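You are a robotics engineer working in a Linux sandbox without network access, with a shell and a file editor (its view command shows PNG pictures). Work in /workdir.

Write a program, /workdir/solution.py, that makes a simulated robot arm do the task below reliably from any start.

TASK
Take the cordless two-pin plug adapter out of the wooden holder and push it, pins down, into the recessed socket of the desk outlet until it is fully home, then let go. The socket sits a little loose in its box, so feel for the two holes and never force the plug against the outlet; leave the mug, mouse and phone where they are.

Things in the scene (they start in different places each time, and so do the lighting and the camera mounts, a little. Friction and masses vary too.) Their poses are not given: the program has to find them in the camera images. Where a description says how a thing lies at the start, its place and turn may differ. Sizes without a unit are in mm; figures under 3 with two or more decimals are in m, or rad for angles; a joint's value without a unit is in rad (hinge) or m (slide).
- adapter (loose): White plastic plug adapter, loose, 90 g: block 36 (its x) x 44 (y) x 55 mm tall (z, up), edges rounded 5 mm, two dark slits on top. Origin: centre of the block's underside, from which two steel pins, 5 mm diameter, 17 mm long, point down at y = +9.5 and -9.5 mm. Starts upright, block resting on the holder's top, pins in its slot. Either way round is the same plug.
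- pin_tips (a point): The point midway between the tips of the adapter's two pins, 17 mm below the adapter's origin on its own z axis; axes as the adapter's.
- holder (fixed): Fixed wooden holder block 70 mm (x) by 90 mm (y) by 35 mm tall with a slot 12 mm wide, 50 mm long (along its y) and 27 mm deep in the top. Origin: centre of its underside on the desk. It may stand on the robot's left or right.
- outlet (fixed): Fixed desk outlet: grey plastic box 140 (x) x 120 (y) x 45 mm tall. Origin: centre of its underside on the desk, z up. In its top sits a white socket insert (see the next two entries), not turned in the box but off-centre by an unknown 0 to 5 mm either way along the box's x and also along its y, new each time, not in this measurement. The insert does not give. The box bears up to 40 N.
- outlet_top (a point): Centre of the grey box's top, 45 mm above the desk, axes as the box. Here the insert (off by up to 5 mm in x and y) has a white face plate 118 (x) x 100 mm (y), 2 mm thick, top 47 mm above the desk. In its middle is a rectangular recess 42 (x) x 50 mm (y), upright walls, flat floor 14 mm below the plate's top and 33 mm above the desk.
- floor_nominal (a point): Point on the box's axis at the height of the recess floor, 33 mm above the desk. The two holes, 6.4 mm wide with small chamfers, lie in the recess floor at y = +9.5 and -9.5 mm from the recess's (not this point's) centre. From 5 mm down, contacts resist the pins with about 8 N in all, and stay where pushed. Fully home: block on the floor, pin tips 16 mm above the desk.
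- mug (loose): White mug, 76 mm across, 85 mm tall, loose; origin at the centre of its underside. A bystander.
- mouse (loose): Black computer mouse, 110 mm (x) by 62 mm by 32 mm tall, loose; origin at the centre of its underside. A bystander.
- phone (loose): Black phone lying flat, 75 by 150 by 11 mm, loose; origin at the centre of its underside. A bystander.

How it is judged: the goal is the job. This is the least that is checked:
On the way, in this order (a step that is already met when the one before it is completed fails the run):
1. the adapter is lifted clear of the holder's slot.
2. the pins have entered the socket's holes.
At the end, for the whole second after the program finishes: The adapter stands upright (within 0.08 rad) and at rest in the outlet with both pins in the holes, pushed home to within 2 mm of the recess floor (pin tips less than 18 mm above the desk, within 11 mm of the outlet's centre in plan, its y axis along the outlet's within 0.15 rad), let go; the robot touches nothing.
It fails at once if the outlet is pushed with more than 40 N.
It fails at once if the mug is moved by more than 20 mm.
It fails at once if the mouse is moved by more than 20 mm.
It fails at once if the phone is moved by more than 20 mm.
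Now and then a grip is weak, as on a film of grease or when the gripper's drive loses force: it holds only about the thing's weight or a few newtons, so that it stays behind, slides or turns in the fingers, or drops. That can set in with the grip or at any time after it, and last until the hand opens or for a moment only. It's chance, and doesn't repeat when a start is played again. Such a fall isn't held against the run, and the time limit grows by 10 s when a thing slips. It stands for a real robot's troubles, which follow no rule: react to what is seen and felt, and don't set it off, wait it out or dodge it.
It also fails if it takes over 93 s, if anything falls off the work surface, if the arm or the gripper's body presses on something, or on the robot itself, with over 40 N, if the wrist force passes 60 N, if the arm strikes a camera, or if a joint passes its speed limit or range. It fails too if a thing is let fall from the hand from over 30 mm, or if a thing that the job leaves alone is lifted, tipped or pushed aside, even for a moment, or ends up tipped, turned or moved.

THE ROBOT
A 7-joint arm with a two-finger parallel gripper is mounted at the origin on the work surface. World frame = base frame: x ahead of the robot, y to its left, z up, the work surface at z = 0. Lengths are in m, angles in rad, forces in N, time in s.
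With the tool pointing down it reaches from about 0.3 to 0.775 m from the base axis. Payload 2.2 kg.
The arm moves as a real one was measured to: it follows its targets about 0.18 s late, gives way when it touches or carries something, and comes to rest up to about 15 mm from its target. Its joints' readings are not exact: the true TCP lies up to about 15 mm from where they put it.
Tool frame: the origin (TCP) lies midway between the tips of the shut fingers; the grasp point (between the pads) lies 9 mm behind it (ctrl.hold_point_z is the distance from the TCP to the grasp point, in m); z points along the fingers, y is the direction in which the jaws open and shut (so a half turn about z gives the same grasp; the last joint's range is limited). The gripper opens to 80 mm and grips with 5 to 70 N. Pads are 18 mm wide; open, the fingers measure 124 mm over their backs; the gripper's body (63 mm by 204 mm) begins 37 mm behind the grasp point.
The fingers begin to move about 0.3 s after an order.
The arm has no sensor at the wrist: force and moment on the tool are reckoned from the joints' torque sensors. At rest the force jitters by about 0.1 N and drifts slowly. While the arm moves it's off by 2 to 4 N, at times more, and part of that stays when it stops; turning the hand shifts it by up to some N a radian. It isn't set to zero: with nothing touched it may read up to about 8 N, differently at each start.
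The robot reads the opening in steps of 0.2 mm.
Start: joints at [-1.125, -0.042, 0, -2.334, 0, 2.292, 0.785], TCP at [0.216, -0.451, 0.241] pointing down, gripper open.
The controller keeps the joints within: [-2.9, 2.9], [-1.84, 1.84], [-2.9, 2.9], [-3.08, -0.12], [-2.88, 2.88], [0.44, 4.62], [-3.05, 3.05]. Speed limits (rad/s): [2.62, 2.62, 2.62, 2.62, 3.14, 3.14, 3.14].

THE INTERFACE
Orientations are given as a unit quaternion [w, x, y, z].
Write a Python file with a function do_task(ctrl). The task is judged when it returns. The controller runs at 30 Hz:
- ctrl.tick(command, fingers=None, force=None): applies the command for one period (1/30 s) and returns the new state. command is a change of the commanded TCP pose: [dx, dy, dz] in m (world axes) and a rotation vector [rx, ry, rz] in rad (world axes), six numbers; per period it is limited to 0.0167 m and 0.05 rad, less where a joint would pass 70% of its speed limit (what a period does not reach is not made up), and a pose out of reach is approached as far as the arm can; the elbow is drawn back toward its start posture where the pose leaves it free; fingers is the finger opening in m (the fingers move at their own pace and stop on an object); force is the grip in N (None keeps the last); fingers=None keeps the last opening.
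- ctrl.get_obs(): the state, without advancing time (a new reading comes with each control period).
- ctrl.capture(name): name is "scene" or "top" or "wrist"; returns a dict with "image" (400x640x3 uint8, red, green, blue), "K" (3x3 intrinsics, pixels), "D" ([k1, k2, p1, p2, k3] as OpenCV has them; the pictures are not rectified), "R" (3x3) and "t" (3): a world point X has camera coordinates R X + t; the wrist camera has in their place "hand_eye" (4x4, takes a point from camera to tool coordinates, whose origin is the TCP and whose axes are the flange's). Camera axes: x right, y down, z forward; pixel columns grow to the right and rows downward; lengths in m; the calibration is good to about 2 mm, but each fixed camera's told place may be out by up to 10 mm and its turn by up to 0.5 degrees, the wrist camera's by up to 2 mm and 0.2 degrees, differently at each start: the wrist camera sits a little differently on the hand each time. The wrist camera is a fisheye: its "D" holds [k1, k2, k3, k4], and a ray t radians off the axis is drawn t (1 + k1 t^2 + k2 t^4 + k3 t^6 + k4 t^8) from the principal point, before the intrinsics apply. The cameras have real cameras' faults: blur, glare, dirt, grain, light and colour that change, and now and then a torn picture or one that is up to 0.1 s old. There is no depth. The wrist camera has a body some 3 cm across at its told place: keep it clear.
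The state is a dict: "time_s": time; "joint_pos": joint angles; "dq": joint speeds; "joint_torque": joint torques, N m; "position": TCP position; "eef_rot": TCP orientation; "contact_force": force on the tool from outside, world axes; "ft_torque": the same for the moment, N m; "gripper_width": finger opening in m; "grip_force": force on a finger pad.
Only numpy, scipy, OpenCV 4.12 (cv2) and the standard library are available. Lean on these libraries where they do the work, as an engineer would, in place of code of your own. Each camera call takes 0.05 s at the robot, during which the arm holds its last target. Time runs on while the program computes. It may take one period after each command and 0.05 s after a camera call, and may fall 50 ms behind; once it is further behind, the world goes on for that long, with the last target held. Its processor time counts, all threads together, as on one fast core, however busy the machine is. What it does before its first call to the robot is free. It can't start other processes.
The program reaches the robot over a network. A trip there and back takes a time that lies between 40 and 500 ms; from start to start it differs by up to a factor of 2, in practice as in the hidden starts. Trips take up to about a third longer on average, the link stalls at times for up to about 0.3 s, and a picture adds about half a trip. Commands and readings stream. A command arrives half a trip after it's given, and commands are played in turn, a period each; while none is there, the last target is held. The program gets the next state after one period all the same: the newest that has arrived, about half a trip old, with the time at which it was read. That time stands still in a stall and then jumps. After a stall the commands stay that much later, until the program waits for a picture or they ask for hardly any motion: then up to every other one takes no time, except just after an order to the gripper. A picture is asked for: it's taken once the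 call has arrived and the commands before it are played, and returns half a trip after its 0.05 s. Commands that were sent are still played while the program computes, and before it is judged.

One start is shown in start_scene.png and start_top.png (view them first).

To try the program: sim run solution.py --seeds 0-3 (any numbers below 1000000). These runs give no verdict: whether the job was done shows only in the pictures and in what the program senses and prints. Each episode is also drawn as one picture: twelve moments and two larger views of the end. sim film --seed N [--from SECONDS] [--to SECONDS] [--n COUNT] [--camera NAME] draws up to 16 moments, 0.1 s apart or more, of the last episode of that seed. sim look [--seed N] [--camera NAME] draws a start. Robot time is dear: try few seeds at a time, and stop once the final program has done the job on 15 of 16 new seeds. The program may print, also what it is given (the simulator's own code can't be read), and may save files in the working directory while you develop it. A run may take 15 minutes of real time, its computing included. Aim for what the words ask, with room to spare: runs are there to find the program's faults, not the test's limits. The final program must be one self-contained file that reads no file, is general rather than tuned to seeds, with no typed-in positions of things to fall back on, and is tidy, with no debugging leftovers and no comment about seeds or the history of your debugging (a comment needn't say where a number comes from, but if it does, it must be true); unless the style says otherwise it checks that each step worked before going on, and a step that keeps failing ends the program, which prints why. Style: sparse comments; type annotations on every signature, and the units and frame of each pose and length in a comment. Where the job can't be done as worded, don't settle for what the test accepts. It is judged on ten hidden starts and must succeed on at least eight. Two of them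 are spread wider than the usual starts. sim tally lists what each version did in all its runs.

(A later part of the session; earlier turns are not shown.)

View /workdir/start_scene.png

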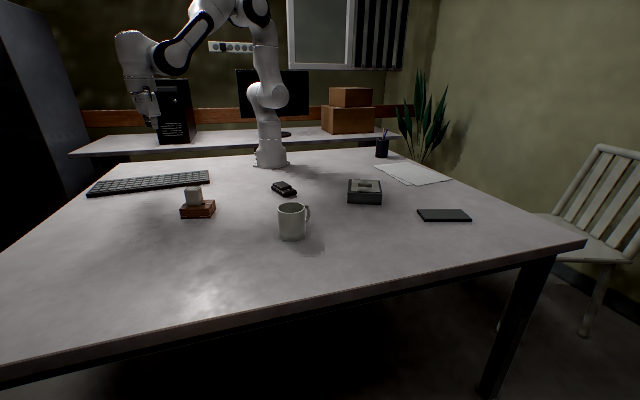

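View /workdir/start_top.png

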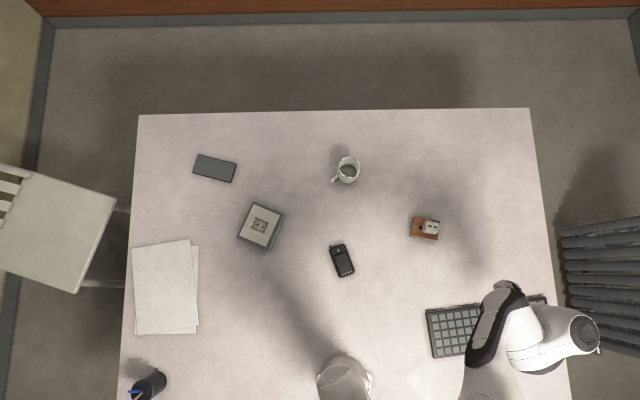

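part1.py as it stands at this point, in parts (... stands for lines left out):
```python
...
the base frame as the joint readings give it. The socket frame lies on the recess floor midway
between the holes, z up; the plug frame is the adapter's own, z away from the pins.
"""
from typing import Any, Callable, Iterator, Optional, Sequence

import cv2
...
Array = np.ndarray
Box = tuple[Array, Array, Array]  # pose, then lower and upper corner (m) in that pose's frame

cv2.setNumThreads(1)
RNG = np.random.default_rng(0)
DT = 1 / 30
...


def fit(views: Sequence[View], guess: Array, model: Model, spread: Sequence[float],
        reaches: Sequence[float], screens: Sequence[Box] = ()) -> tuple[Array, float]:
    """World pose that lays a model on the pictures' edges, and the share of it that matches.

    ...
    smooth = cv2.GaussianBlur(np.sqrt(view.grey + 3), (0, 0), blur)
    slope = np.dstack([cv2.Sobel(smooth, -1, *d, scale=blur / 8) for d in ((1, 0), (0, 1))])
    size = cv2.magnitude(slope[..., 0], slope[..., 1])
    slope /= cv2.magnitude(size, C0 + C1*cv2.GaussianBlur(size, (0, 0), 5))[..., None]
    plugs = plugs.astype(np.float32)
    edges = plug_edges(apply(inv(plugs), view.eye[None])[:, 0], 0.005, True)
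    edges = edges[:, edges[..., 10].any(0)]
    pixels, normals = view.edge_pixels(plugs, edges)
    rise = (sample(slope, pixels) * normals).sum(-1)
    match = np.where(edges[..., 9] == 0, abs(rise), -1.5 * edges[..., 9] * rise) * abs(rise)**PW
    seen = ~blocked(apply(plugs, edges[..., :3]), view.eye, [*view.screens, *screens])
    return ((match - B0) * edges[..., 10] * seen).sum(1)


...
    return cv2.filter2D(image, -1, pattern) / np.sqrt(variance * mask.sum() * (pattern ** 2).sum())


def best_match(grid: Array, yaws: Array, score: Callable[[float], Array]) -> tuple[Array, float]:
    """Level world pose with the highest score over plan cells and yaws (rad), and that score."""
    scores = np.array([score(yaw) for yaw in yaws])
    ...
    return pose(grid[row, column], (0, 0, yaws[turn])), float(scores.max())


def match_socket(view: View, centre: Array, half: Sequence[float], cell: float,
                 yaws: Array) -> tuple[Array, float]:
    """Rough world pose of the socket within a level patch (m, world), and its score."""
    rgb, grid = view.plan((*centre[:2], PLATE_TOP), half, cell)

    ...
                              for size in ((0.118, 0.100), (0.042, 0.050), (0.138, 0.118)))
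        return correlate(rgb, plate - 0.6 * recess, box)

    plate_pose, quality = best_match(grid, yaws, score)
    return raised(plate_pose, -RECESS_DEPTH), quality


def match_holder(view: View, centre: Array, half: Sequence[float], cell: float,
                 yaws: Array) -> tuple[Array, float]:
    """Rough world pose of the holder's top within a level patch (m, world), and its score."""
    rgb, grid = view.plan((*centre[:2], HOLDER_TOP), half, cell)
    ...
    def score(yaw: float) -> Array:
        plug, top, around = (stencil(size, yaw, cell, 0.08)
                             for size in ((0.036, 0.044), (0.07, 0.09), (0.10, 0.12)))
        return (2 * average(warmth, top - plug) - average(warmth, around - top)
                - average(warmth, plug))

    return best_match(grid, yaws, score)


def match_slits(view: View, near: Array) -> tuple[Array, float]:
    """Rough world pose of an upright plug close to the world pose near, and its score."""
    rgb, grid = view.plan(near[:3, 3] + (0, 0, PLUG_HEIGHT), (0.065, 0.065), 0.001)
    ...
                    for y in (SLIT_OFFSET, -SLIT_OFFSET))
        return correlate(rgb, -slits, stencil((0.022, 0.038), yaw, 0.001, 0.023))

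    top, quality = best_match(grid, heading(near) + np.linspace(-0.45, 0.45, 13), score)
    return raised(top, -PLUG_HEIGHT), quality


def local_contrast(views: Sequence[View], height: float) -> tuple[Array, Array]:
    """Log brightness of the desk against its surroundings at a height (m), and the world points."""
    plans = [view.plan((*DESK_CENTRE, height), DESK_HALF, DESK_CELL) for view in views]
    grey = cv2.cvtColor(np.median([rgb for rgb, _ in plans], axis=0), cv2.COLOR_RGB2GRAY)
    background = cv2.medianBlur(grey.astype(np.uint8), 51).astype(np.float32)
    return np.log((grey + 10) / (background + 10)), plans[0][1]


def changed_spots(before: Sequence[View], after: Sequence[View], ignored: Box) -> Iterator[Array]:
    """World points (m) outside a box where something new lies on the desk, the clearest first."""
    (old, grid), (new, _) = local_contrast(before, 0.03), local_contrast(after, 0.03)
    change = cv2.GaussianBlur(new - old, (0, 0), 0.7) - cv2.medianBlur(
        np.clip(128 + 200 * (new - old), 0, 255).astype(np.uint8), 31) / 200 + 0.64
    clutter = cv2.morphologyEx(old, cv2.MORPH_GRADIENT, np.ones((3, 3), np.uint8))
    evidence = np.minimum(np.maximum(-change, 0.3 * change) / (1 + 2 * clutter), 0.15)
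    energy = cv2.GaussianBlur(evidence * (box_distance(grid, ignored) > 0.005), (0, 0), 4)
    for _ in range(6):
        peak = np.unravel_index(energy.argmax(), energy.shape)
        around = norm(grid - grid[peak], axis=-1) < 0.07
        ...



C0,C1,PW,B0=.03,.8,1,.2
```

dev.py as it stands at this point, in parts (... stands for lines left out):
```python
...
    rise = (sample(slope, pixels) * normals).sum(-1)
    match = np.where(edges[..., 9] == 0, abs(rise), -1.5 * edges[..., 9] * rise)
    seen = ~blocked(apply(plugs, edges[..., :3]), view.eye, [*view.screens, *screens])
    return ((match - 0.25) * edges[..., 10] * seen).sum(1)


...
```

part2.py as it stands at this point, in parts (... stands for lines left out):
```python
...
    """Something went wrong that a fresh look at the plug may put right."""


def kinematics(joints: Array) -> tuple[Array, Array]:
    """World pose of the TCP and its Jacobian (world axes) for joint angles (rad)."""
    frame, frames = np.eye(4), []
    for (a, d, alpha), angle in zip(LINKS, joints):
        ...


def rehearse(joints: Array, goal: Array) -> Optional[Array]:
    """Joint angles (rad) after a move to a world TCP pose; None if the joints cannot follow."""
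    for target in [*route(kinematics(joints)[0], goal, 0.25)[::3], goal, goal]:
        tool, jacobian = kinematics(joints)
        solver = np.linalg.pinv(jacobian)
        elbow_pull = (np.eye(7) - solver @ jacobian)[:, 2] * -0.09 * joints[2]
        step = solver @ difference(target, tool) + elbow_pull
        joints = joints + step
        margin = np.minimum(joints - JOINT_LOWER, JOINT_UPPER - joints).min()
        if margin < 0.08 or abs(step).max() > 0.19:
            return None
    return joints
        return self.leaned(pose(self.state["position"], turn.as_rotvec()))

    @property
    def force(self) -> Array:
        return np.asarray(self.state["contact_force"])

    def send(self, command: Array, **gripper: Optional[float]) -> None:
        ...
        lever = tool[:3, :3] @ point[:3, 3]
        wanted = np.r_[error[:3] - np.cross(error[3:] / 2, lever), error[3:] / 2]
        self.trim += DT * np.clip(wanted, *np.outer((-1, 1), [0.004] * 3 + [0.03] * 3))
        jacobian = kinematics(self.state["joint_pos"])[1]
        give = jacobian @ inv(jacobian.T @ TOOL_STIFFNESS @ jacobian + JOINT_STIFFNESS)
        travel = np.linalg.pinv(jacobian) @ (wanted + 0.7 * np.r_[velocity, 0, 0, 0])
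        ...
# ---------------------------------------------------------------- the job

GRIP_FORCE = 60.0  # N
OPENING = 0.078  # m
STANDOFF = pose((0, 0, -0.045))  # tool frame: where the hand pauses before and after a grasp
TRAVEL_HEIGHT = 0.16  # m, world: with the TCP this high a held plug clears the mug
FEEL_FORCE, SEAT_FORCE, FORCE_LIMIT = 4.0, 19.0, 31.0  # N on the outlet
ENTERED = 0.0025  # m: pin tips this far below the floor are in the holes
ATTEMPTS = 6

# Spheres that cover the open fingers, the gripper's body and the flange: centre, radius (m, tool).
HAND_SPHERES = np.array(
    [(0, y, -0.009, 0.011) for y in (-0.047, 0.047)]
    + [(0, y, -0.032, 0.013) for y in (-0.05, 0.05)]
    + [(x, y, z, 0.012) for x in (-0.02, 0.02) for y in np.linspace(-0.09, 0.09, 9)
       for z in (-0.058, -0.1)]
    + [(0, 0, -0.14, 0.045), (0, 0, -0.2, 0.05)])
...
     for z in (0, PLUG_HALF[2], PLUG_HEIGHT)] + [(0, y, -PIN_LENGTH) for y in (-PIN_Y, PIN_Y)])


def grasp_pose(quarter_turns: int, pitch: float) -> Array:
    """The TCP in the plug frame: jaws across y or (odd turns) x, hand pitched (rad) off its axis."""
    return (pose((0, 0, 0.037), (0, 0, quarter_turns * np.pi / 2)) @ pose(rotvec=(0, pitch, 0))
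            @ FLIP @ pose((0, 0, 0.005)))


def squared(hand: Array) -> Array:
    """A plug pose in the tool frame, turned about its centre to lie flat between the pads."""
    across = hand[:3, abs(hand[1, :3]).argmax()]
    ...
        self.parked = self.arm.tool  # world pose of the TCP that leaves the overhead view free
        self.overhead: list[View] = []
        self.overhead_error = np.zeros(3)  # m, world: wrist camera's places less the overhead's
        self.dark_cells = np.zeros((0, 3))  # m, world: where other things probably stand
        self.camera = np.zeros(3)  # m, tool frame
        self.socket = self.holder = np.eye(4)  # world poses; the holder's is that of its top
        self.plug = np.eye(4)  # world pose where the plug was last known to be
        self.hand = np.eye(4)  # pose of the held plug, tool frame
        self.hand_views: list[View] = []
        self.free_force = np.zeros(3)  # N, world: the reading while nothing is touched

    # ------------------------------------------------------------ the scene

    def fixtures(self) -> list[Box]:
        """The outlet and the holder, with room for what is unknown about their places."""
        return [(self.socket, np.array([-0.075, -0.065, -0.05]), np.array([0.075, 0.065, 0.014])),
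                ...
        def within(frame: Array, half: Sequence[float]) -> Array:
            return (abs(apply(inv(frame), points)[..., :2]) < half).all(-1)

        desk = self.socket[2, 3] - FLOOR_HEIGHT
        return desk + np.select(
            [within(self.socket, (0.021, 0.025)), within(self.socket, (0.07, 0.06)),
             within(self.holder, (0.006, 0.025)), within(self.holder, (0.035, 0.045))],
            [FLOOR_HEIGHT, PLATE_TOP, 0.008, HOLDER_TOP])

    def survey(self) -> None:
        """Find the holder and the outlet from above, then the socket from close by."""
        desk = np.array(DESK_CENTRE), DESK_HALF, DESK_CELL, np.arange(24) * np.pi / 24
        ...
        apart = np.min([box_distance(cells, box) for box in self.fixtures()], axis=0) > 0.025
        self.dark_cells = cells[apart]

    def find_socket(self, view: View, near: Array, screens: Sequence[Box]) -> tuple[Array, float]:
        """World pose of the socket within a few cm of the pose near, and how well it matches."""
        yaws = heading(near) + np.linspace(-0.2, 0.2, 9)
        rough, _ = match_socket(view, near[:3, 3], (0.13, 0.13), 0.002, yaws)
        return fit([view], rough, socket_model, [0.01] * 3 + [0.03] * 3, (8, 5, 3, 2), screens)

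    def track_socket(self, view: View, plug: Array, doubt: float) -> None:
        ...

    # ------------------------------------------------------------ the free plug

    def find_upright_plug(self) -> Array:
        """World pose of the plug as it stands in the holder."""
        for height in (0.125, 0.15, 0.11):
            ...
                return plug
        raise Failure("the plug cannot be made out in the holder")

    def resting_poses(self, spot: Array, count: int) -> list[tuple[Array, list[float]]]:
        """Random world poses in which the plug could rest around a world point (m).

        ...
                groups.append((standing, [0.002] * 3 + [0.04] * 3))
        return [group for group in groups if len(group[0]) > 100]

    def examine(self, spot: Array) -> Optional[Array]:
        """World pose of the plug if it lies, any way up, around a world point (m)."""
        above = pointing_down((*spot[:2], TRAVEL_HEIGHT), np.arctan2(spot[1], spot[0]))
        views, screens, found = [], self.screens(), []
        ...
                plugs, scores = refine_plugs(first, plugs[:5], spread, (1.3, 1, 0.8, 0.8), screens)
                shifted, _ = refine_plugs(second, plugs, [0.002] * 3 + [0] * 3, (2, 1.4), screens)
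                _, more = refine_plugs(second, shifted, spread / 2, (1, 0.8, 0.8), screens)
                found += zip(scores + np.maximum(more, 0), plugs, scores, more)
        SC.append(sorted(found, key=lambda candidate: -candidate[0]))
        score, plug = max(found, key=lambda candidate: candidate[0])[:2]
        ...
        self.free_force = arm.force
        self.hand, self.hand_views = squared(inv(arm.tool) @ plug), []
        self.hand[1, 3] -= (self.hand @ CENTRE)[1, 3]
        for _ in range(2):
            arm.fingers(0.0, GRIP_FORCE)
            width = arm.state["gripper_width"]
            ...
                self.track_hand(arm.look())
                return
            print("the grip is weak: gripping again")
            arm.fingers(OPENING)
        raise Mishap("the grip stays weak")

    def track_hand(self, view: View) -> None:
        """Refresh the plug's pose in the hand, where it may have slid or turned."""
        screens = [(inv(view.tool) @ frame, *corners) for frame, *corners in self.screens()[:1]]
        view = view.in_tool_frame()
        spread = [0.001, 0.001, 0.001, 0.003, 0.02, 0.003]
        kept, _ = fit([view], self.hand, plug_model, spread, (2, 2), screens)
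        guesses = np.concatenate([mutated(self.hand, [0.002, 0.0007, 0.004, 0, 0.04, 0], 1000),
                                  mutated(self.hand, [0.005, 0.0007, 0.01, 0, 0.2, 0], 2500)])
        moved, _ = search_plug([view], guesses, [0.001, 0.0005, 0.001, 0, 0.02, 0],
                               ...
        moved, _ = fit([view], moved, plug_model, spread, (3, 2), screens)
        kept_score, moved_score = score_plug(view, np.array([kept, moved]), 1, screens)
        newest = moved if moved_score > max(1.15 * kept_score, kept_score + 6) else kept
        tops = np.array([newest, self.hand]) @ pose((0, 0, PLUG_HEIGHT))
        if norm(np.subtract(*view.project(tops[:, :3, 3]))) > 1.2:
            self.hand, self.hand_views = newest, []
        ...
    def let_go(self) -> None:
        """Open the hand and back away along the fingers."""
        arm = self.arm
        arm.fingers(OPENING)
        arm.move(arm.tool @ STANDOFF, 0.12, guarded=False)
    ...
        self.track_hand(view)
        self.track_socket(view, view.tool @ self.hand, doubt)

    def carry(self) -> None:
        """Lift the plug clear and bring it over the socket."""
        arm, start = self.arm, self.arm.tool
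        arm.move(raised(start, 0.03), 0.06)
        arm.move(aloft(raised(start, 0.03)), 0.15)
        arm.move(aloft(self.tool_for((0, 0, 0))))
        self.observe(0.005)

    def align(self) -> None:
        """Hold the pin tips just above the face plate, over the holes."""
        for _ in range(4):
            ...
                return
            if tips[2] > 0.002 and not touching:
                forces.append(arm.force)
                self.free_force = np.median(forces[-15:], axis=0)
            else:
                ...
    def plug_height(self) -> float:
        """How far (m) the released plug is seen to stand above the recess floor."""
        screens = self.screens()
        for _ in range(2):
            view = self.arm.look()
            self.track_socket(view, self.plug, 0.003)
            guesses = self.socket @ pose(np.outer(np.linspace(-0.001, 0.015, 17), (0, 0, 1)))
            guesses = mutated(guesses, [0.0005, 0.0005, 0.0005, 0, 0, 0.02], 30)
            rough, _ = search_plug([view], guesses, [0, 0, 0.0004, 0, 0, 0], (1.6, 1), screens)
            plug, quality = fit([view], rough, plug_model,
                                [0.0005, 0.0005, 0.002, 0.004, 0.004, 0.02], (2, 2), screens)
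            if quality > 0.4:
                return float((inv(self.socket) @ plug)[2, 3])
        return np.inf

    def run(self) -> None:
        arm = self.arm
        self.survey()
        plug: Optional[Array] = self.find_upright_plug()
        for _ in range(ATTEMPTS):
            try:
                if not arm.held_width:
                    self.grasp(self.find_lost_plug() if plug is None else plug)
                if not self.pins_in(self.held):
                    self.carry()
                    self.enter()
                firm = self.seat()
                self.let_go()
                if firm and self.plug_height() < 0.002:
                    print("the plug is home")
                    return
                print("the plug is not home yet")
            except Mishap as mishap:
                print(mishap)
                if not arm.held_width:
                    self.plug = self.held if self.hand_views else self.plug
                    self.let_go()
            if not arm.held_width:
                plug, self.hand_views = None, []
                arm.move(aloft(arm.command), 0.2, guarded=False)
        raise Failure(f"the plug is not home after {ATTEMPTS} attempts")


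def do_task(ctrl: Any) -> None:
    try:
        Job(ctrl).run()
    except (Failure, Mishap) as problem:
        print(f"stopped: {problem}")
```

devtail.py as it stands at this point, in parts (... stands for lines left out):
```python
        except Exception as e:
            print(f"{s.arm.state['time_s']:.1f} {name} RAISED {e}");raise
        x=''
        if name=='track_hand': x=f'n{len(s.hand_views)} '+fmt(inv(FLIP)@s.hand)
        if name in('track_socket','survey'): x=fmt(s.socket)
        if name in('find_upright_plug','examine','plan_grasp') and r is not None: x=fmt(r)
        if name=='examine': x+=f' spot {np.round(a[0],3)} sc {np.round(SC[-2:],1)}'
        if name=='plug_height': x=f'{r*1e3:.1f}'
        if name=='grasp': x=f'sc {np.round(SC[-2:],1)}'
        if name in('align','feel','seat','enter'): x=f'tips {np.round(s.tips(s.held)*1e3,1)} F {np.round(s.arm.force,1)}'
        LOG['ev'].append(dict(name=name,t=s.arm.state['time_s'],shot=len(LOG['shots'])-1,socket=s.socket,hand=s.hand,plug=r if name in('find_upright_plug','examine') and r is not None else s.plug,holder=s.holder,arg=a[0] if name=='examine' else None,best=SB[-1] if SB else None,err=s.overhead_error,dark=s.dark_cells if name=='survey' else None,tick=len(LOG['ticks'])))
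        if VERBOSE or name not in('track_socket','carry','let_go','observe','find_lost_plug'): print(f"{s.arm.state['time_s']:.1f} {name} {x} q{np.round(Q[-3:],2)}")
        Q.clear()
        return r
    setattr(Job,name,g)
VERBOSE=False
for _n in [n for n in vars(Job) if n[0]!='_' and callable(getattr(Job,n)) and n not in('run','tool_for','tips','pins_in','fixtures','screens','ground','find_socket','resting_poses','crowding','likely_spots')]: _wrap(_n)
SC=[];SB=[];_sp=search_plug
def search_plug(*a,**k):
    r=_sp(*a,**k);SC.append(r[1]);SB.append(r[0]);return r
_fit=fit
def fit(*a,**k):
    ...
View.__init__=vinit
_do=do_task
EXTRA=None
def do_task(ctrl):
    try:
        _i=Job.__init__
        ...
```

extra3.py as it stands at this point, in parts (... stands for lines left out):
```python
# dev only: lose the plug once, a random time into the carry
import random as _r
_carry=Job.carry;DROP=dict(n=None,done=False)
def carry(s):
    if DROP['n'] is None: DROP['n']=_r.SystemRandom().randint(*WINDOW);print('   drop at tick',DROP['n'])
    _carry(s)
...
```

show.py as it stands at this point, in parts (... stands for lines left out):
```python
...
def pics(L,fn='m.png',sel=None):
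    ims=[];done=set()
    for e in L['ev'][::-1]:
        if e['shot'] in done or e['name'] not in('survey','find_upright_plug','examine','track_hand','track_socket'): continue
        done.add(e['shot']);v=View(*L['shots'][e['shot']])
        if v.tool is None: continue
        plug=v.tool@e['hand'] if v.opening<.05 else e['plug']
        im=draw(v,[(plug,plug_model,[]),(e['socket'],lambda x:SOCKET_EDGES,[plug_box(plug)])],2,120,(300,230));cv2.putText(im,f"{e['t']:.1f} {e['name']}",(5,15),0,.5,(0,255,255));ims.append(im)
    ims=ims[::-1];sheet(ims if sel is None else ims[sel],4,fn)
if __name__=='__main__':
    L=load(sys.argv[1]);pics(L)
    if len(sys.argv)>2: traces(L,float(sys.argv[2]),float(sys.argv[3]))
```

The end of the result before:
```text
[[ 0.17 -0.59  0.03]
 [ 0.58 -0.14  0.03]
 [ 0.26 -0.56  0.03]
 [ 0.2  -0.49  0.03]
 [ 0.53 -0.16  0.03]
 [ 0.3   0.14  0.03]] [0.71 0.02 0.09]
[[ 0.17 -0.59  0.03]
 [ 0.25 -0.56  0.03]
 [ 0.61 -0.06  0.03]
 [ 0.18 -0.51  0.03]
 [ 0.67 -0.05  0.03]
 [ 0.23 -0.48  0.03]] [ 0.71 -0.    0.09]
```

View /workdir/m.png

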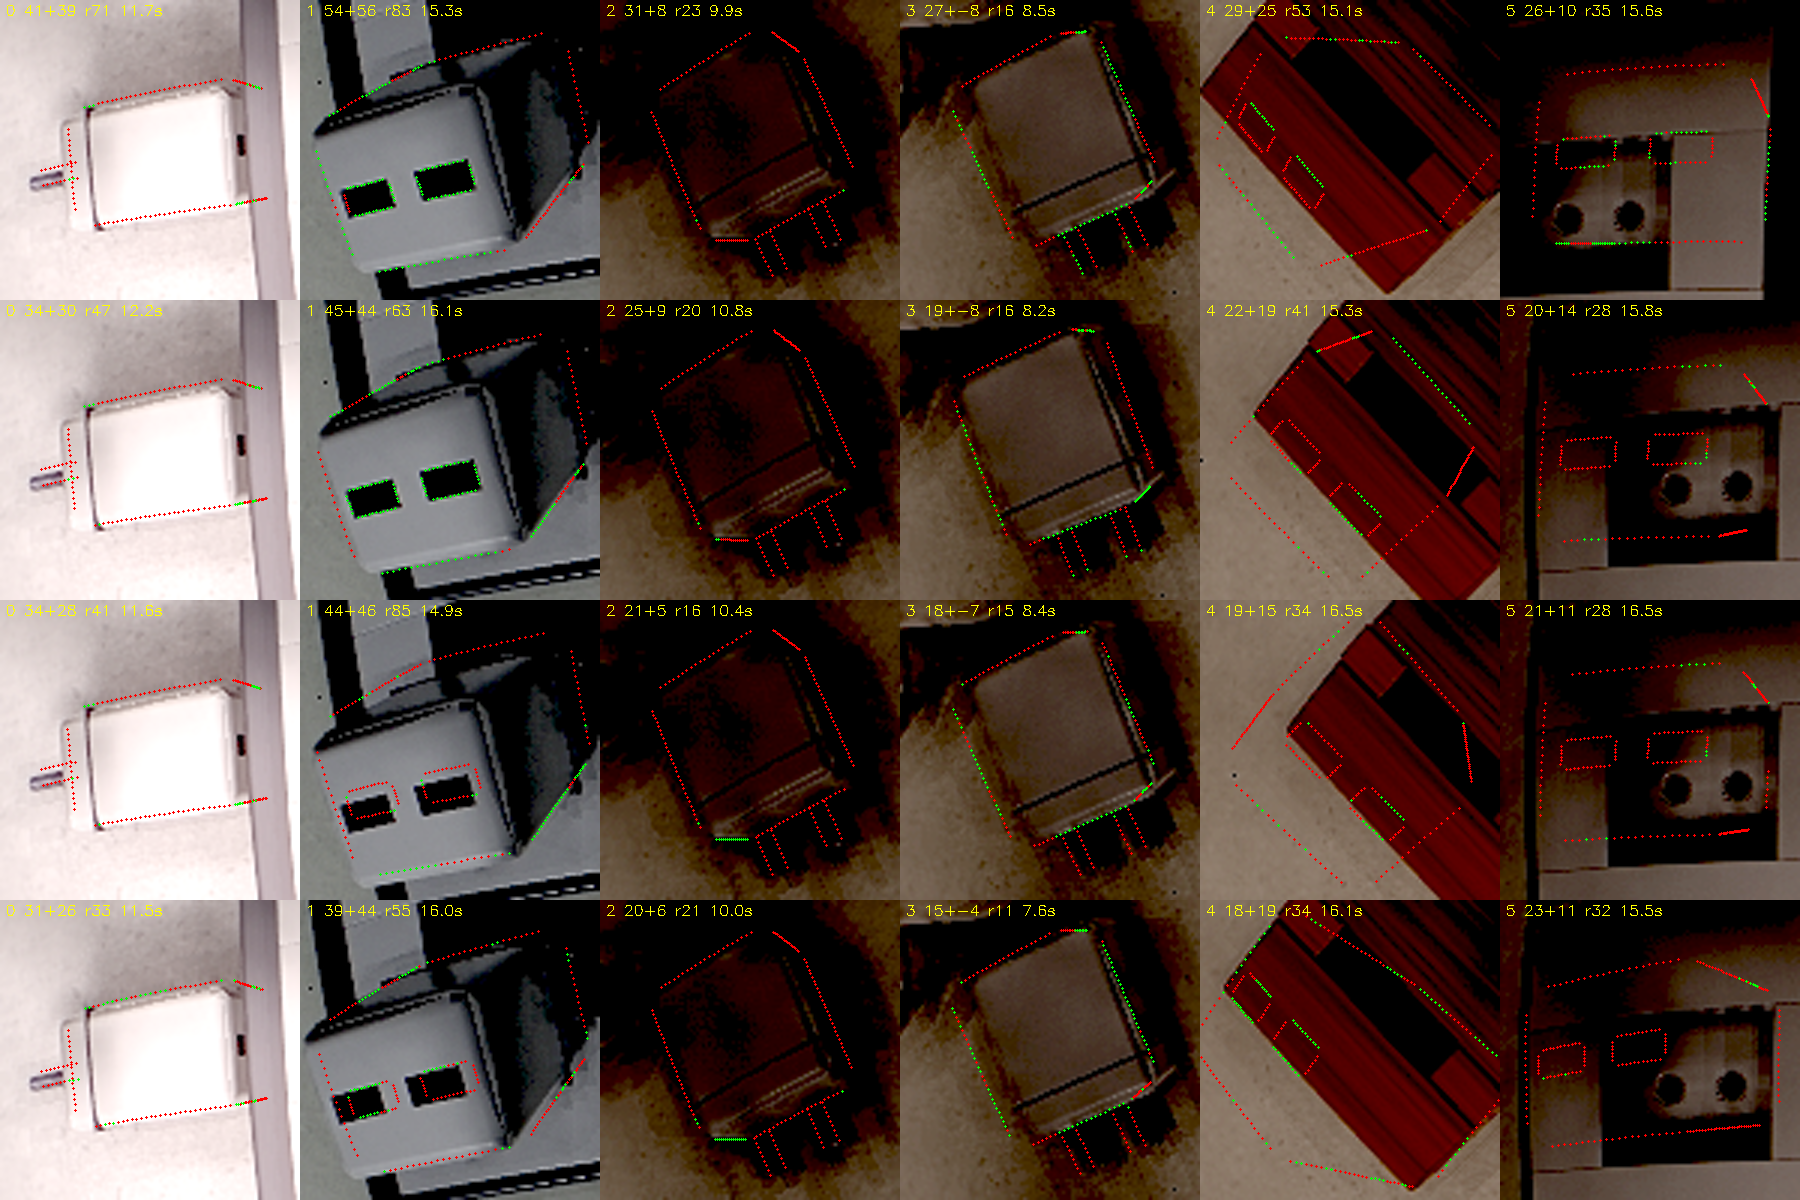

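```bash
cd /workdir; python3 - <<'E'
s=open('part1.py').read()
def rep(a,b,n=1):
    global s
    assert s.count(a)==n,(a,s.count(a))
    s=s.replace(a,b)
rep('\nC0,C1,PW,B0=.03,.8,1,.2\n','')
rep('C0 + C1*cv2','0.03 + 0.8 * cv2');rep('abs(rise)**PW','abs(rise)');rep('match - B0','match - 0.2')
rep('''def changed_spots(before: Sequence[View], after: Sequence[View], ignored: Box) -> Iterator[Array]:
    """World points (m) outside a box where something new lies on the desk, the clearest first."""
    (old, grid), (new, _) = local_contrast(before, 0.03), local_contrast(after, 0.03)
    change = cv2.GaussianBlur(new - old, (0, 0), 0.7) - cv2.medianBlur(
        np.clip(128 + 200 * (new - old), 0, 255).astype(np.uint8), 31) / 200 + 0.64
''','''def changed_spots(old: Array, new: Array, grid: Array, allowed: Array) -> Iterator[Array]:
    """The two allowed points (m) of a grid at which its contrast has most clearly changed."""
    drift = cv2.medianBlur(np.clip(128 + 200 * (new - old), 0, 255).astype(np.uint8), 31)
    change = cv2.GaussianBlur(new - old, (0, 0), 0.7) - (drift - 128.0) / 200
''')
rep('evidence * (box_distance(grid, ignored) > 0.005)','evidence * allowed');rep('for _ in range(6):','for _ in range(2):')
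rep('''def local_contrast(views: Sequence[View], height: float) -> tuple[Array, Array]:
    """Log brightness of the desk against its surroundings at a height (m), and the world points."""
    plans = [view.plan((*DESK_CENTRE, height),''','''def local_contrast(views: Sequence[View]) -> tuple[Array, Array]:
    """Log brightness of the desk's cells against their surroundings, and their world points (m)."""
    plans = [view.plan((*DESK_CENTRE, 0.03),''')
# several candidates from the overhead picture
a=s.index('def best_match');b=s.index('def match_socket')
s=s[:a]+'''def best_matches(grid: Array, yaws: Array, score: Callable[[float], Array]) -> list[Match]:
    """The three best separate level world poses over plan cells and yaws (rad)."""
    scores, matches = np.array([score(yaw) for yaw in yaws]), []
    for _ in range(3):
        turn, row, column = np.unravel_index(scores.argmax(), scores.shape)
        matches.append((pose(grid[row, column], (0, 0, yaws[turn])), float(scores.max())))
        scores[:, norm(grid - grid[row, column], axis=-1) < 0.08] = -np.inf
    return matches


'''+s[b:]
rep('''cv2.setNumThreads''','''Match = tuple[Array, float]  # pose, and how well it agrees with a picture

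cv2.setNumThreads''')
rep("frame\n\nMatch","frame\nMatch")
rep('''yaws: Array) -> tuple[Array, float]:
    """Rough world pose of the socket within a level patch (m, world), and its score."""''','''yaws: Array) -> list[Match]:
    """Likely world poses of the socket within a level patch (m, world)."""''')
rep('''    plate_pose, quality = best_match(grid, yaws, score)
    return raised(plate_pose, -RECESS_DEPTH), quality
''','''    return [(raised(top, -RECESS_DEPTH), match) for top, match in best_matches(grid, yaws, score)]
''')
rep('''yaws: Array) -> tuple[Array, float]:
    """Rough world pose of the holder's top within a level patch (m, world), and its score."""''','''yaws: Array) -> list[Match]:
    """Likely world poses of the holder's top within a level patch (m, world)."""''')
rep('''        return (2 * average(warmth, top - plug) - average(warmth, around - top)
                - average(warmth, plug))

    return best_match(grid''','''        wood = average(warmth, top - plug)
        outer, inner = wood - average(warmth, around - top), wood - average(warmth, plug)
        return outer + inner + 2 * np.minimum(outer, inner)

    return best_matches(grid''')
rep("top, quality = best_match(grid, heading(near) + np.linspace(-0.45, 0.45, 13), score)","top, quality = best_matches(grid, heading(near) + np.linspace(-0.45, 0.45, 13), score)[0]")
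rep("near: Array) -> tuple[Array, float]:","near: Array) -> Match:")
rep("screens: Sequence[Box] = ()) -> tuple[Array, float]:","screens: Sequence[Box] = ()) -> Match:")
open('part1.py','w').write(s)

s=open('part2.py').read()
rep('''def kinematics(joints: Array) -> tuple[Array, Array]:
    """World pose of the TCP and its Jacobian (world axes) for joint angles (rad)."""''','''def kinematics(joints: Array) -> tuple[Array, Array, Array]:
    """For joint angles (rad): the TCP's pose, its Jacobian and the wrist's place (m); world."""''')
rep("axes].T\n","axes].T, origins[4]\n")
rep("tool, jacobian = kinematics(joints)","tool, jacobian, wrist = kinematics(joints)")
rep("abs(step).max() > 0.19:","abs(step).max() > 0.19 or wrist[2] < 0.12:")
rep("None if the joints cannot follow","None if the arm cannot follow")
rep('''OPENING = 0.078  # m
''','''JAW_ROOM = 0.012  # m between each open finger and the plug
''')
rep('''# Spheres that cover the open fingers, the gripper's body and the flange: centre, radius (m, tool).
HAND_SPHERES = np.array(
    [(0, y, -0.009, 0.011) for y in (-0.047, 0.047)]
    + [(0, y, -0.032, 0.013) for y in (-0.05, 0.05)]
    + [(x''','''# Spheres that cover the gripper's body and the flange: centre and radius (m, tool frame).
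HAND_SPHERES = np.array(
    [(x''')
rep('''def squared(''','''def gripped_width(grasp: Array) -> float:
    """Width (m) of the plug between the jaws, for a TCP pose in the plug frame."""
    return float(2 * abs(grasp[:3, 1]) @ PLUG_HALF)


def squared(''')
rep('''        self.dark_cells = np.zeros((0, 3))  # m, world: where other things probably stand
''','''        self.mug: Optional[Array] = None  # m, world; only looked for after a drop
        self.dark_cells = np.zeros((0, 3))  # m, world: the mouse and the phone, likewise
''')
rep('''        self.free_force = np''','''        self.opening = 0.0  # m, of the fingers before and after the present grasp
        self.free_force = np''')
rep("fit([view], rough, socket_model, [0.01] * 3 + [0.03] * 3, (8, 5, 3, 2), screens)","fit([view], rough, socket_model, [0.01] * 3 + [0.03] * 3, (8, 5, 3, 2), screens)")
rep("rough, _ = match_socket(view, near[:3, 3], (0.13, 0.13), 0.002, yaws)","rough, _ = match_socket(view, near[:3, 3], (0.13, 0.13), 0.002, yaws)[0]")
rep("screens: Sequence[Box]) -> tuple[Array, float]:","screens: Sequence[Box]) -> Match:")
a=s.index('    def survey');b=s.index('    def find_socket')
s=s[:a]+'''    def overhead_views(self) -> list[View]:
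        return [View(self.arm.ctrl.capture("top")) for _ in range(3)]

    def overhead_places(self, match: Callable[..., list[Match]]) -> Iterator[Array]:
        """World poses to try for a thing: its best in each overhead picture, then the others."""
        others = []
        for view in self.overhead:
            best, *rest = match(view, np.array(DESK_CENTRE), DESK_HALF, DESK_CELL,
                                np.arange(24) * np.pi / 24)
            others += rest
            if 0.28 < norm(best[0][:2, 3]) < 0.8:
                yield facing_out(best[0])
        for place, _ in sorted(others, key=lambda other: -other[1])[:3]:
            if 0.28 < norm(place[:2, 3]) < 0.8:
                yield facing_out(place)

    def locate_socket(self) -> None:
        """Find the outlet from above, then the socket from close by."""
        self.overhead = self.overhead_views()
        for place, height in zip(self.overhead_places(match_socket), (0.13, 0.17, 0.12) * 2):
            self.arm.move(place @ pose((0, 0, height)) @ FLIP, 0.3)
            view = self.arm.look()
            socket, quality = self.find_socket(view, place, [])
            if quality > 0.6:
                self.socket = self.arm.level(socket)
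                self.camera = view.shot["hand_eye"][:3, 3]
                self.overhead_error = self.socket[:3, 3] - place[:3, 3]
                return
        raise Failure("the socket cannot be found")

'''+s[b:]
a=s.index('    def find_upright_plug');b=s.index('    def resting_poses')
s=s[:a]+'''    def locate_plug(self) -> Array:
        """World pose of the plug as it stands in the holder."""
        for place, back in zip(self.overhead_places(match_holder), (0.01, 0.06, 0.035) * 2):
            place = pose(self.overhead_error) @ place
            self.arm.move(place @ pose((-back, 0, 0.125)) @ FLIP, 0.3)
            view = self.arm.look()
            rough, match = match_slits(view, place)
            guesses = mutated(rough, [0.003, 0.003, 0.005, 0.005, 0.005, 0.04], 1500)
            plugs, scores = search_plug(view, guesses, [0.001] * 3 + [0, 0, 0.02], (1.6, 1.3, 1, 1))
            if match > 0.5 and scores[0] > 20:
                self.holder, _ = fit([view], plugs[0], plug_model,
                                     [0.005] * 3 + [0.01, 0.01, 0.05], (3, 2))
                return self.holder
        raise Failure("the plug cannot be found in its holder")

'''+s[b:]
rep('''    def examine(self, spot: Array) -> Optional[Array]:
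        """World pose of the plug if it lies, any way up, around a world point (m)."""''','''    def examine(self, spot: Array) -> Match:
        """The likeliest world pose of the plug, any way up, around a world point (m)."""''')
a=s.index('                found += zip(');b=s.index('    def track_hand')
s=s[:a]+'''                # The fixtures' own edges lend some score to any pose on them.
                raised_up = self.ground(apply(plugs, CENTRE[None, :3, 3]))[:, 0] > self.desk
                found += zip(plugs, scores + np.maximum(more, 0) - 18 * raised_up)
        return max(found, key=lambda candidate: candidate[1])

    def likely_spots(self) -> Iterator[tuple[Array, float]]:
        """World points (m) at which to look for a lost plug, and the score needed at each."""
        last = (self.plug @ CENTRE)[:3, 3]
        seats = sorted((self.holder[:3, 3], self.socket[:3, 3]), key=lambda seat: norm(seat - last))
        if norm(seats[0][:2] - last[:2]) < 0.05 and last[2] < 0.125:
            yield last, 32
        self.arm.move(self.parked, 0.3)
        self.arm.rest()
        views = self.overhead_views()
        (old, grid), (new, _) = local_contrast(self.overhead), local_contrast(views)
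        grid = grid + self.overhead_error
        from_outlet, from_holder = (box_distance(grid, box) for box in self.fixtures())
        dark = cv2.erode((np.maximum(old, new) < -0.5).astype(np.uint8), None) > 0
        self.dark_cells = grid[dark & (np.minimum(from_outlet, from_holder) > 0.025)]
        self.mug = find_mug(views[0]) + self.overhead_error
        allowed = (from_holder > 0.005) & (norm(grid - last, axis=-1) < 0.35) & (grid[..., 0] > 0.28)
        clearest, next_clearest = changed_spots(old, new, grid, allowed)
        yield from ((clearest, 18), (seats[0], 25), (next_clearest, 25), (seats[1], 25))

    def find_lost_plug(self) -> Array:
        for spot, needed in self.likely_spots():
            plug, score = self.examine(spot)
            if score > needed:
                return plug
        raise Failure("the plug cannot be found")

    # ------------------------------------------------------------ grasping

    def effort(self, plug: Array, grasp: Array) -> float:
        """Cost of a grasp (plug frame) on a plug (world pose); infinite if it touches something."""
        tool = plug @ grasp
        lean = norm(tilt(-tool[:3, 2]))
        if lean > 1.05:
            return np.inf
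        jaw = gripped_width(grasp) / 2 + JAW_ROOM
        spheres = np.vstack([HAND_SPHERES, [*self.camera, 0.022],
                             *([(0, side * (jaw + 0.006), -0.009, 0.011),
                                (0, side * (jaw + 0.011), -0.032, 0.013)] for side in (-1, 1))])
        centres, radii = apply(tool, spheres[:, :3]), spheres[:, 3]
        heights = centres[:, 2] - radii - self.desk
        gaps = [heights, *(box_distance(centres, box) - radii for box in self.fixtures())]
        if self.mug is not None:
            beside = norm(centres[:, :2] - self.mug[:2], axis=1) - radii - MUG_REACH
            gaps.append(np.maximum(beside, heights - MUG_HEIGHT - 0.005))
        for centre, radius, height in zip(*(a[heights < 0.05] for a in (centres, radii, heights))):
            beside = norm(self.dark_cells[:, :2] - centre[:2], axis=1).min(initial=1) - radius
            gaps.append([max(beside - 0.01, height - 0.034)])
        gap, twist = np.concatenate(gaps).min(), abs(wrapped(heading(tool) - azimuth(tool)))
        return np.inf if gap < 0.002 else lean ** 2 + 0.12 * twist + 30 * max(0.01 - gap, 0)

    def transfers(self, plug: Array, targets: Sequence[Match], max_pitch: float) -> list[Plan]:
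        """Clear ways, cheapest first, to take a plug (world pose) to one of some target poses.

        Each target is a world pose and its cost; max_pitch (rad) limits the grasps tried.
        """
        plans = []
        for quarter_turns in range(4):
            for pitch in np.arange(-round(max_pitch * 10), round(max_pitch * 10) + 1) / 10:
                grasp = grasp_pose(quarter_turns, pitch)
                cost = self.effort(plug, grasp) + 0.3 * (quarter_turns % 2) + 0.3 * abs(pitch)
                for target, extra in targets if cost < np.inf else ():
                    plans.append(Plan(cost + extra + self.effort(target, grasp), grasp, target))
        return sorted((plan for plan in plans if plan.cost < np.inf), key=lambda plan: plan.cost)

    def workable(self, plug: Array, plans: Sequence[Plan]) -> Optional[Plan]:
        """The first of the plans for a plug (world pose) that the joints can carry out."""
        for plan in plans[:12]:
            pick, place, joints = plug @ plan.grasp, plan.target @ plan.grasp, self.arm.joints
            for goal in (aloft(pick @ STANDOFF), pick, aloft(pick), aloft(place), place):
                joints = None if joints is None else rehearse(joints, goal)
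            if joints is not None:
                return plan
        return None

    def plan(self, plug: Array) -> tuple[Array, Optional[Array]]:
        """A grasp (plug frame) for a plug at a world pose, and where to put it down on the way.

        If no grasp fits both here and in the socket, the plug is first laid on the face plate:
        the second result is then its pose there (socket frame), else None.
        """
        sockets = [(socket, 0.0) for socket in (self.socket, self.socket @ HALF_TURN)
                   if not self.pins_in(plug) or socket[:3, 0] @ plug[:3, 0] > 0]
        plan = self.workable(plug, self.transfers(plug, sockets, 1.1))
        if plan:
            self.socket = plan.target
            return plan.grasp, None
        layovers = []
        for face, thickness in (((0, np.pi / 2, 0), PLUG_HALF[0]), ((np.pi / 2, 0, 0), PLUG_HALF[1])):
            for yaw in np.arange(8) * np.pi / 4:
                layover = (facing_out(self.socket) @ pose(rotvec=(0, 0, yaw)) @ pose(rotvec=face))
                layover[:3, 3] = apply(facing_out(self.socket),
                                       np.array([(-0.04, 0, RECESS_DEPTH + thickness)]))[0]
                layover = layover @ inv(CENTRE)
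                onward = self.workable(layover, self.transfers(layover, sockets, 1.1)[:3])
                if onward:
                    layovers += [(layover, onward.cost), (layover @ HALF_TURN, onward.cost)]
        plan = self.workable(plug, self.transfers(plug, layovers, np.pi))
        if plan:
            return plan.grasp, inv(self.socket) @ plan.target
        raise Failure("the plug lies where the hand cannot take it without touching something")

    def grasp(self, plug: Array, grasp: Array) -> None:
        """Take hold of the plug, which is at about a world pose, with a grasp (plug frame)."""
        arm, self.plug = self.arm, plug
        self.opening = gripped_width(grasp) + 2 * JAW_ROOM
        arm.send(arm.command, fingers=self.opening)
        standoff = plug @ grasp @ STANDOFF
        if norm(difference(standoff, arm.tool)[3:]) > 0.5 or standoff[2, 3] < 0.1:
            arm.move(aloft(standoff))
        arm.settle(standoff, 0.003, 0.12, 0.7)
        view, screens = arm.look(), self.screens()
        doubt = 0.003 + 0.004 * norm(tilt(-standoff[:3, 2]))  # m
        guesses = mutated(plug, [doubt] * 3 + [4 * doubt, 4 * doubt, 0.03], 4000)
        plugs, scores = search_plug(view, guesses, [0.001] * 3 + [0.01] * 3,
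                                    (2.5, 2, 1.4, 1, 1), screens)
        if scores[0] > SEEN:
            self.plug, _ = fit([view], plugs[0], plug_model,
                               [0.002] * 3 + [0.015] * 3, (2, 2), screens)
        arm.settle(self.plug @ grasp, 0.0015, 0.05, 1.5)
        self.free_force = arm.force
        self.hand, self.hand_views = squared(inv(arm.tool) @ self.plug), []
        self.hand[1, 3] -= (self.hand @ CENTRE)[1, 3]
        for _ in range(2):
            arm.fingers(0.0, GRIP_FORCE)
            width = arm.state["gripper_width"]
            if abs(width - gripped_width(grasp)) > 0.003:
                raise Mishap("the fingers did not close on the plug")
            if arm.state["grip_force"] > GRIP_FORCE / 2:
                arm.held_width = width
                self.track_hand(arm.look())
                return
            print("the grip is weak: gripping again")
            arm.fingers(self.opening)
        raise Mishap("the grip stays weak")

'''+s[b:]
a=s.index('        guesses = np.concatenate([mutated(self.hand');b=s.index('        tops = np.array')
s=s[:a]+'''        guesses = np.concatenate([mutated(self.hand, [0.002, 0.001, 0.004, 0, 0.04, 0], 1500),
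                                  mutated(self.hand, [0.005, 0.0007, 0.01, 0, 0.2, 0], 2500)])
        plugs, _ = search_plug(view, guesses, [0.001, 0.0005, 0.001, 0, 0.02, 0],
                               (2.5, 2, 1.6, 1.3, 1, 1), screens)
        moved, _ = fit([view], plugs[0], plug_model, spread, (2, 2), screens)
        kept_score, moved_score = score_plug(view, np.array([kept, moved]), 1, screens)
        newest = moved if moved_score > max(kept_score + 7, SEEN) else kept
'''+s[b:]
rep("arm.fingers(OPENING)","arm.fingers(self.opening)")
rep("ATTEMPTS = 6\n","SEEN = 12.0  # score below which a match of the plug may be chance\nATTEMPTS = 6\n")
rep('''def grasp_pose(''','''class Plan(NamedTuple):
    cost: float
    grasp: Array  # the TCP in the plug frame
    target: Array  # world pose to which the plug is taken


def grasp_pose(''')
rep('''    @property
    def force(''','''    @property
    def joints(self) -> Array:
        return np.asarray(self.state["joint_pos"])

    @property
    def force(''')
rep('kinematics(self.state["joint_pos"])','kinematics(self.joints)')
rep('''    def fixtures(''','''    @property
    def desk(self) -> float:
        """World height (m) of the desk."""
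        return self.socket[2, 3] - FLOOR_HEIGHT

    def fixtures(''')
rep('''        desk = self.socket[2, 3] - FLOOR_HEIGHT
        return desk +''','''        return self.desk +''')
rep('''    def carry(self) -> None:
        """Lift the plug clear and bring it over the socket."""''','''    def carry(self, target: Array) -> None:
        """Lift the plug clear and bring it over a pose in the socket frame."""''')
rep("arm.move(aloft(self.tool_for((0, 0, 0))))","arm.move(aloft(self.socket @ target @ inv(self.hand)))")
rep('''    def align(''','''    def put_down(self, target: Array) -> None:
        """Lay the plug on the face plate at a pose in the socket frame, and let go."""
        self.carry(target)
        self.arm.settle(self.socket @ raised(target, 0.015) @ inv(self.hand), 0.002, 0.08, 1.0)
        self.observe(0.002)
        self.arm.settle(self.socket @ raised(target, -0.001) @ inv(self.hand), 0.002, 0.03, 1.0)
        self.plug = self.held
        self.let_go()

    def align(''')
rep('''            rough, _ = search_plug([view], guesses, [0, 0, 0.0004, 0, 0, 0], (1.6, 1), screens)
            plug, quality = fit([view], rough, plug_model,''','''            plugs, _ = search_plug(view, guesses, [0, 0, 0.0004, 0, 0, 0], (1.6, 1), screens, 3)
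            plug, quality = fit([view], plugs[0], plug_model,''')
a=s.index('    def run(');b=s.index('def do_task')
s=s[:a]+'''    def run(self) -> None:
        arm = self.arm
        self.locate_socket()
        known: Optional[Array] = self.locate_plug()  # world pose of the free plug
        layover: Optional[Array] = None
        for _ in range(ATTEMPTS):
            try:
                if not arm.held_width:
                    plug, known = self.find_lost_plug() if known is None else known, None
                    grasp, layover = self.plan(plug)
                    self.grasp(plug, grasp)
                if layover is not None:
                    print("laying the plug on the face plate to change the grasp")
                    self.put_down(layover)
                    known = self.plug
                elif self.plug_in():
                    print("the plug is home")
                    return
                else:
                    print("the plug is not home yet")
            except Mishap as mishap:
                print(mishap)
                if not arm.held_width:
                    self.plug = self.held if self.hand_views else self.plug
                    self.let_go()
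            if not arm.held_width:
                self.hand_views = []
                arm.move(aloft(arm.command), 0.2, guarded=False)
        raise Failure(f"the plug is not home after {ATTEMPTS} attempts")


'''+s[b:]
rep('''    def run(''','''    def plug_in(self) -> bool:
        """Put the held plug into the socket and let go. Tells whether it is home."""
        if not self.pins_in(self.held):
            self.carry(np.eye(4))
            self.enter()
        firm = self.seat()
        self.let_go()
        return firm and self.plug_height() < 0.002

    def run(''')
open('part2.py','w').write(s)
s=open('part1.py').read();rep('Iterator, Optional','Iterator, NamedTuple, Optional');open('part1.py','w').write(s)

s=open('devtail.py').read()
rep("if name in('track_socket','survey')","if name in('track_socket','locate_socket')")
rep("if name in('find_upright_plug','examine','plan_grasp') and r is not None: x=fmt(r)","if name=='locate_plug': x=fmt(r)+f' sc {SC[-1]:.0f}'\n        if name=='plan': x=fmt(inv(FLIP)@r[0])+(' LAYOVER '+fmt(r[1]) if r[1] is not None else '')")
rep("x+=f' spot {np.round(a[0],3)} sc {np.round(SC[-2:],1)}'","x=fmt(r[0])+f' spot {np.round(a[0],3)} sc {r[1]:.0f}'")
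rep("r if name in('find_upright_plug','examine') and r is not None else s.plug","r if name=='locate_plug' else r[0] if name=='examine' else s.plug")
rep("dark=s.dark_cells if name=='survey' else None","dark=s.dark_cells if name=='plan' else None,mug=s.mug")
rep("SC.append(r[1]);SB.append(r[0])","SC.append(r[1][0]);SB.append(r[0][0])")
rep("'crowding',","'effort','transfers','workable','overhead_views','overhead_places','plug_in',")
rep("x=f'n{len(s.hand_views)} '","x=f'n{len(s.hand_views)} sc {SC[-1]:.0f} '")
open('devtail.py','w').write(s)
s=open('extra3.py').read();s=s.replace('def carry(s):','def carry(s,t):').replace('_carry(s)','_carry(s,t)');open('extra3.py','w').write(s)
s=open('show.py').read();s=s.replace("'survey','find_upright_plug',","'survey','find_upright_plug','locate_socket','locate_plug',");open('show.py','w').write(s)
E
cat > t14.py <<'E'
exec(open('show.py').read().split("if __name__")[0]);exec(open('part1.py').read()+open('part2.py').read())
from multiprocessing import Pool
_s=score_plug;last=[]
def score_plug(v,p,*a):
    r=_s(v,p,*a)
    if len(p)==2: last[:]=r
    return r
def one(f):
    L=load(f);out=[f];v=View(*L['shots'][0]);a=np.array(DESK_CENTRE),DESK_HALF,DESK_CELL,np.arange(24)*np.pi/24
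    out.append('  top '+str(np.round([m[1] for m in match_socket(v,*a)],2))+str(np.round([m[1] for m in match_holder(v,*a)],2))+str(find_mug(v)))
    j=Job.__new__(Job);j.hand=None
    for e in L['ev']:
        if e['name']=='track_hand':
            v=View(*L['shots'][e['shot']]);j.socket=j.holder=e['socket']
            if j.hand is None: j.hand=inv(grasp_pose(0,0));j.hand_views=[]
            j.track_hand(v);out.append(f"   {e['t']:.0f} {np.round(last)} n{len(j.hand_views)} {fmt(inv(FLIP)@j.hand)[[0,1,2,4]]} dtip {(fmt(j.hand@TIPS)-fmt(e['hand']@TIPS))[:3].round(1)}")
    return '\n'.join(out[:7])
with Pool(4) as P: print('\n'.join(P.map(one,sorted(glob.glob('d/r_*.pkl')))))
E
OMP_NUM_THREADS=1 python3 t14.py
```

```text
Traceback (most recent call last):
  File "<stdin>", line 92, in <module>
  File "<stdin>", line 4, in rep
AssertionError: ('        self.free_force = np', 2)
multiprocessing.pool.RemoteTraceback: 
"""
Traceback (most recent call last):
  File "/workdir/t14.py", line 16, in one
    j.track_hand(v);out.append(f"   {e['t']:.0f} {np.round(last)} n{len(j.hand_views)} {fmt(inv(FLIP)@j.hand)[[0,1,2,4]]} dtip {(fmt(j.hand@TIPS)-fmt(e['hand']@TIPS))[:3].round(1)}")
    ~~~~~~~~~~~~^^^
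  File "<string>", line 996, in track_hand
  File "<string>", line 382, in search_plug
  File "/workdir/t14.py", line 5, in score_plug
    r=_s(v,p,*a)
  File "<string>", line 346, in score_plug
AttributeError: 'list' object has no attribute 'grey'
"""

The above exception was the direct cause of the following exception:

Traceback (most recent call last):
  File "/workdir/t14.py", line 18, in <module>
    with Pool(4) as P: print('\n'.join(P.map(one,sorted(glob.glob('d/r_*.pkl')))))
                                       ~~~~~^^^^^^^^^^^^^^^^^^^^^^^^^^^^^^^^^^^^
AttributeError: 'list' object has no attribute 'grey'
```

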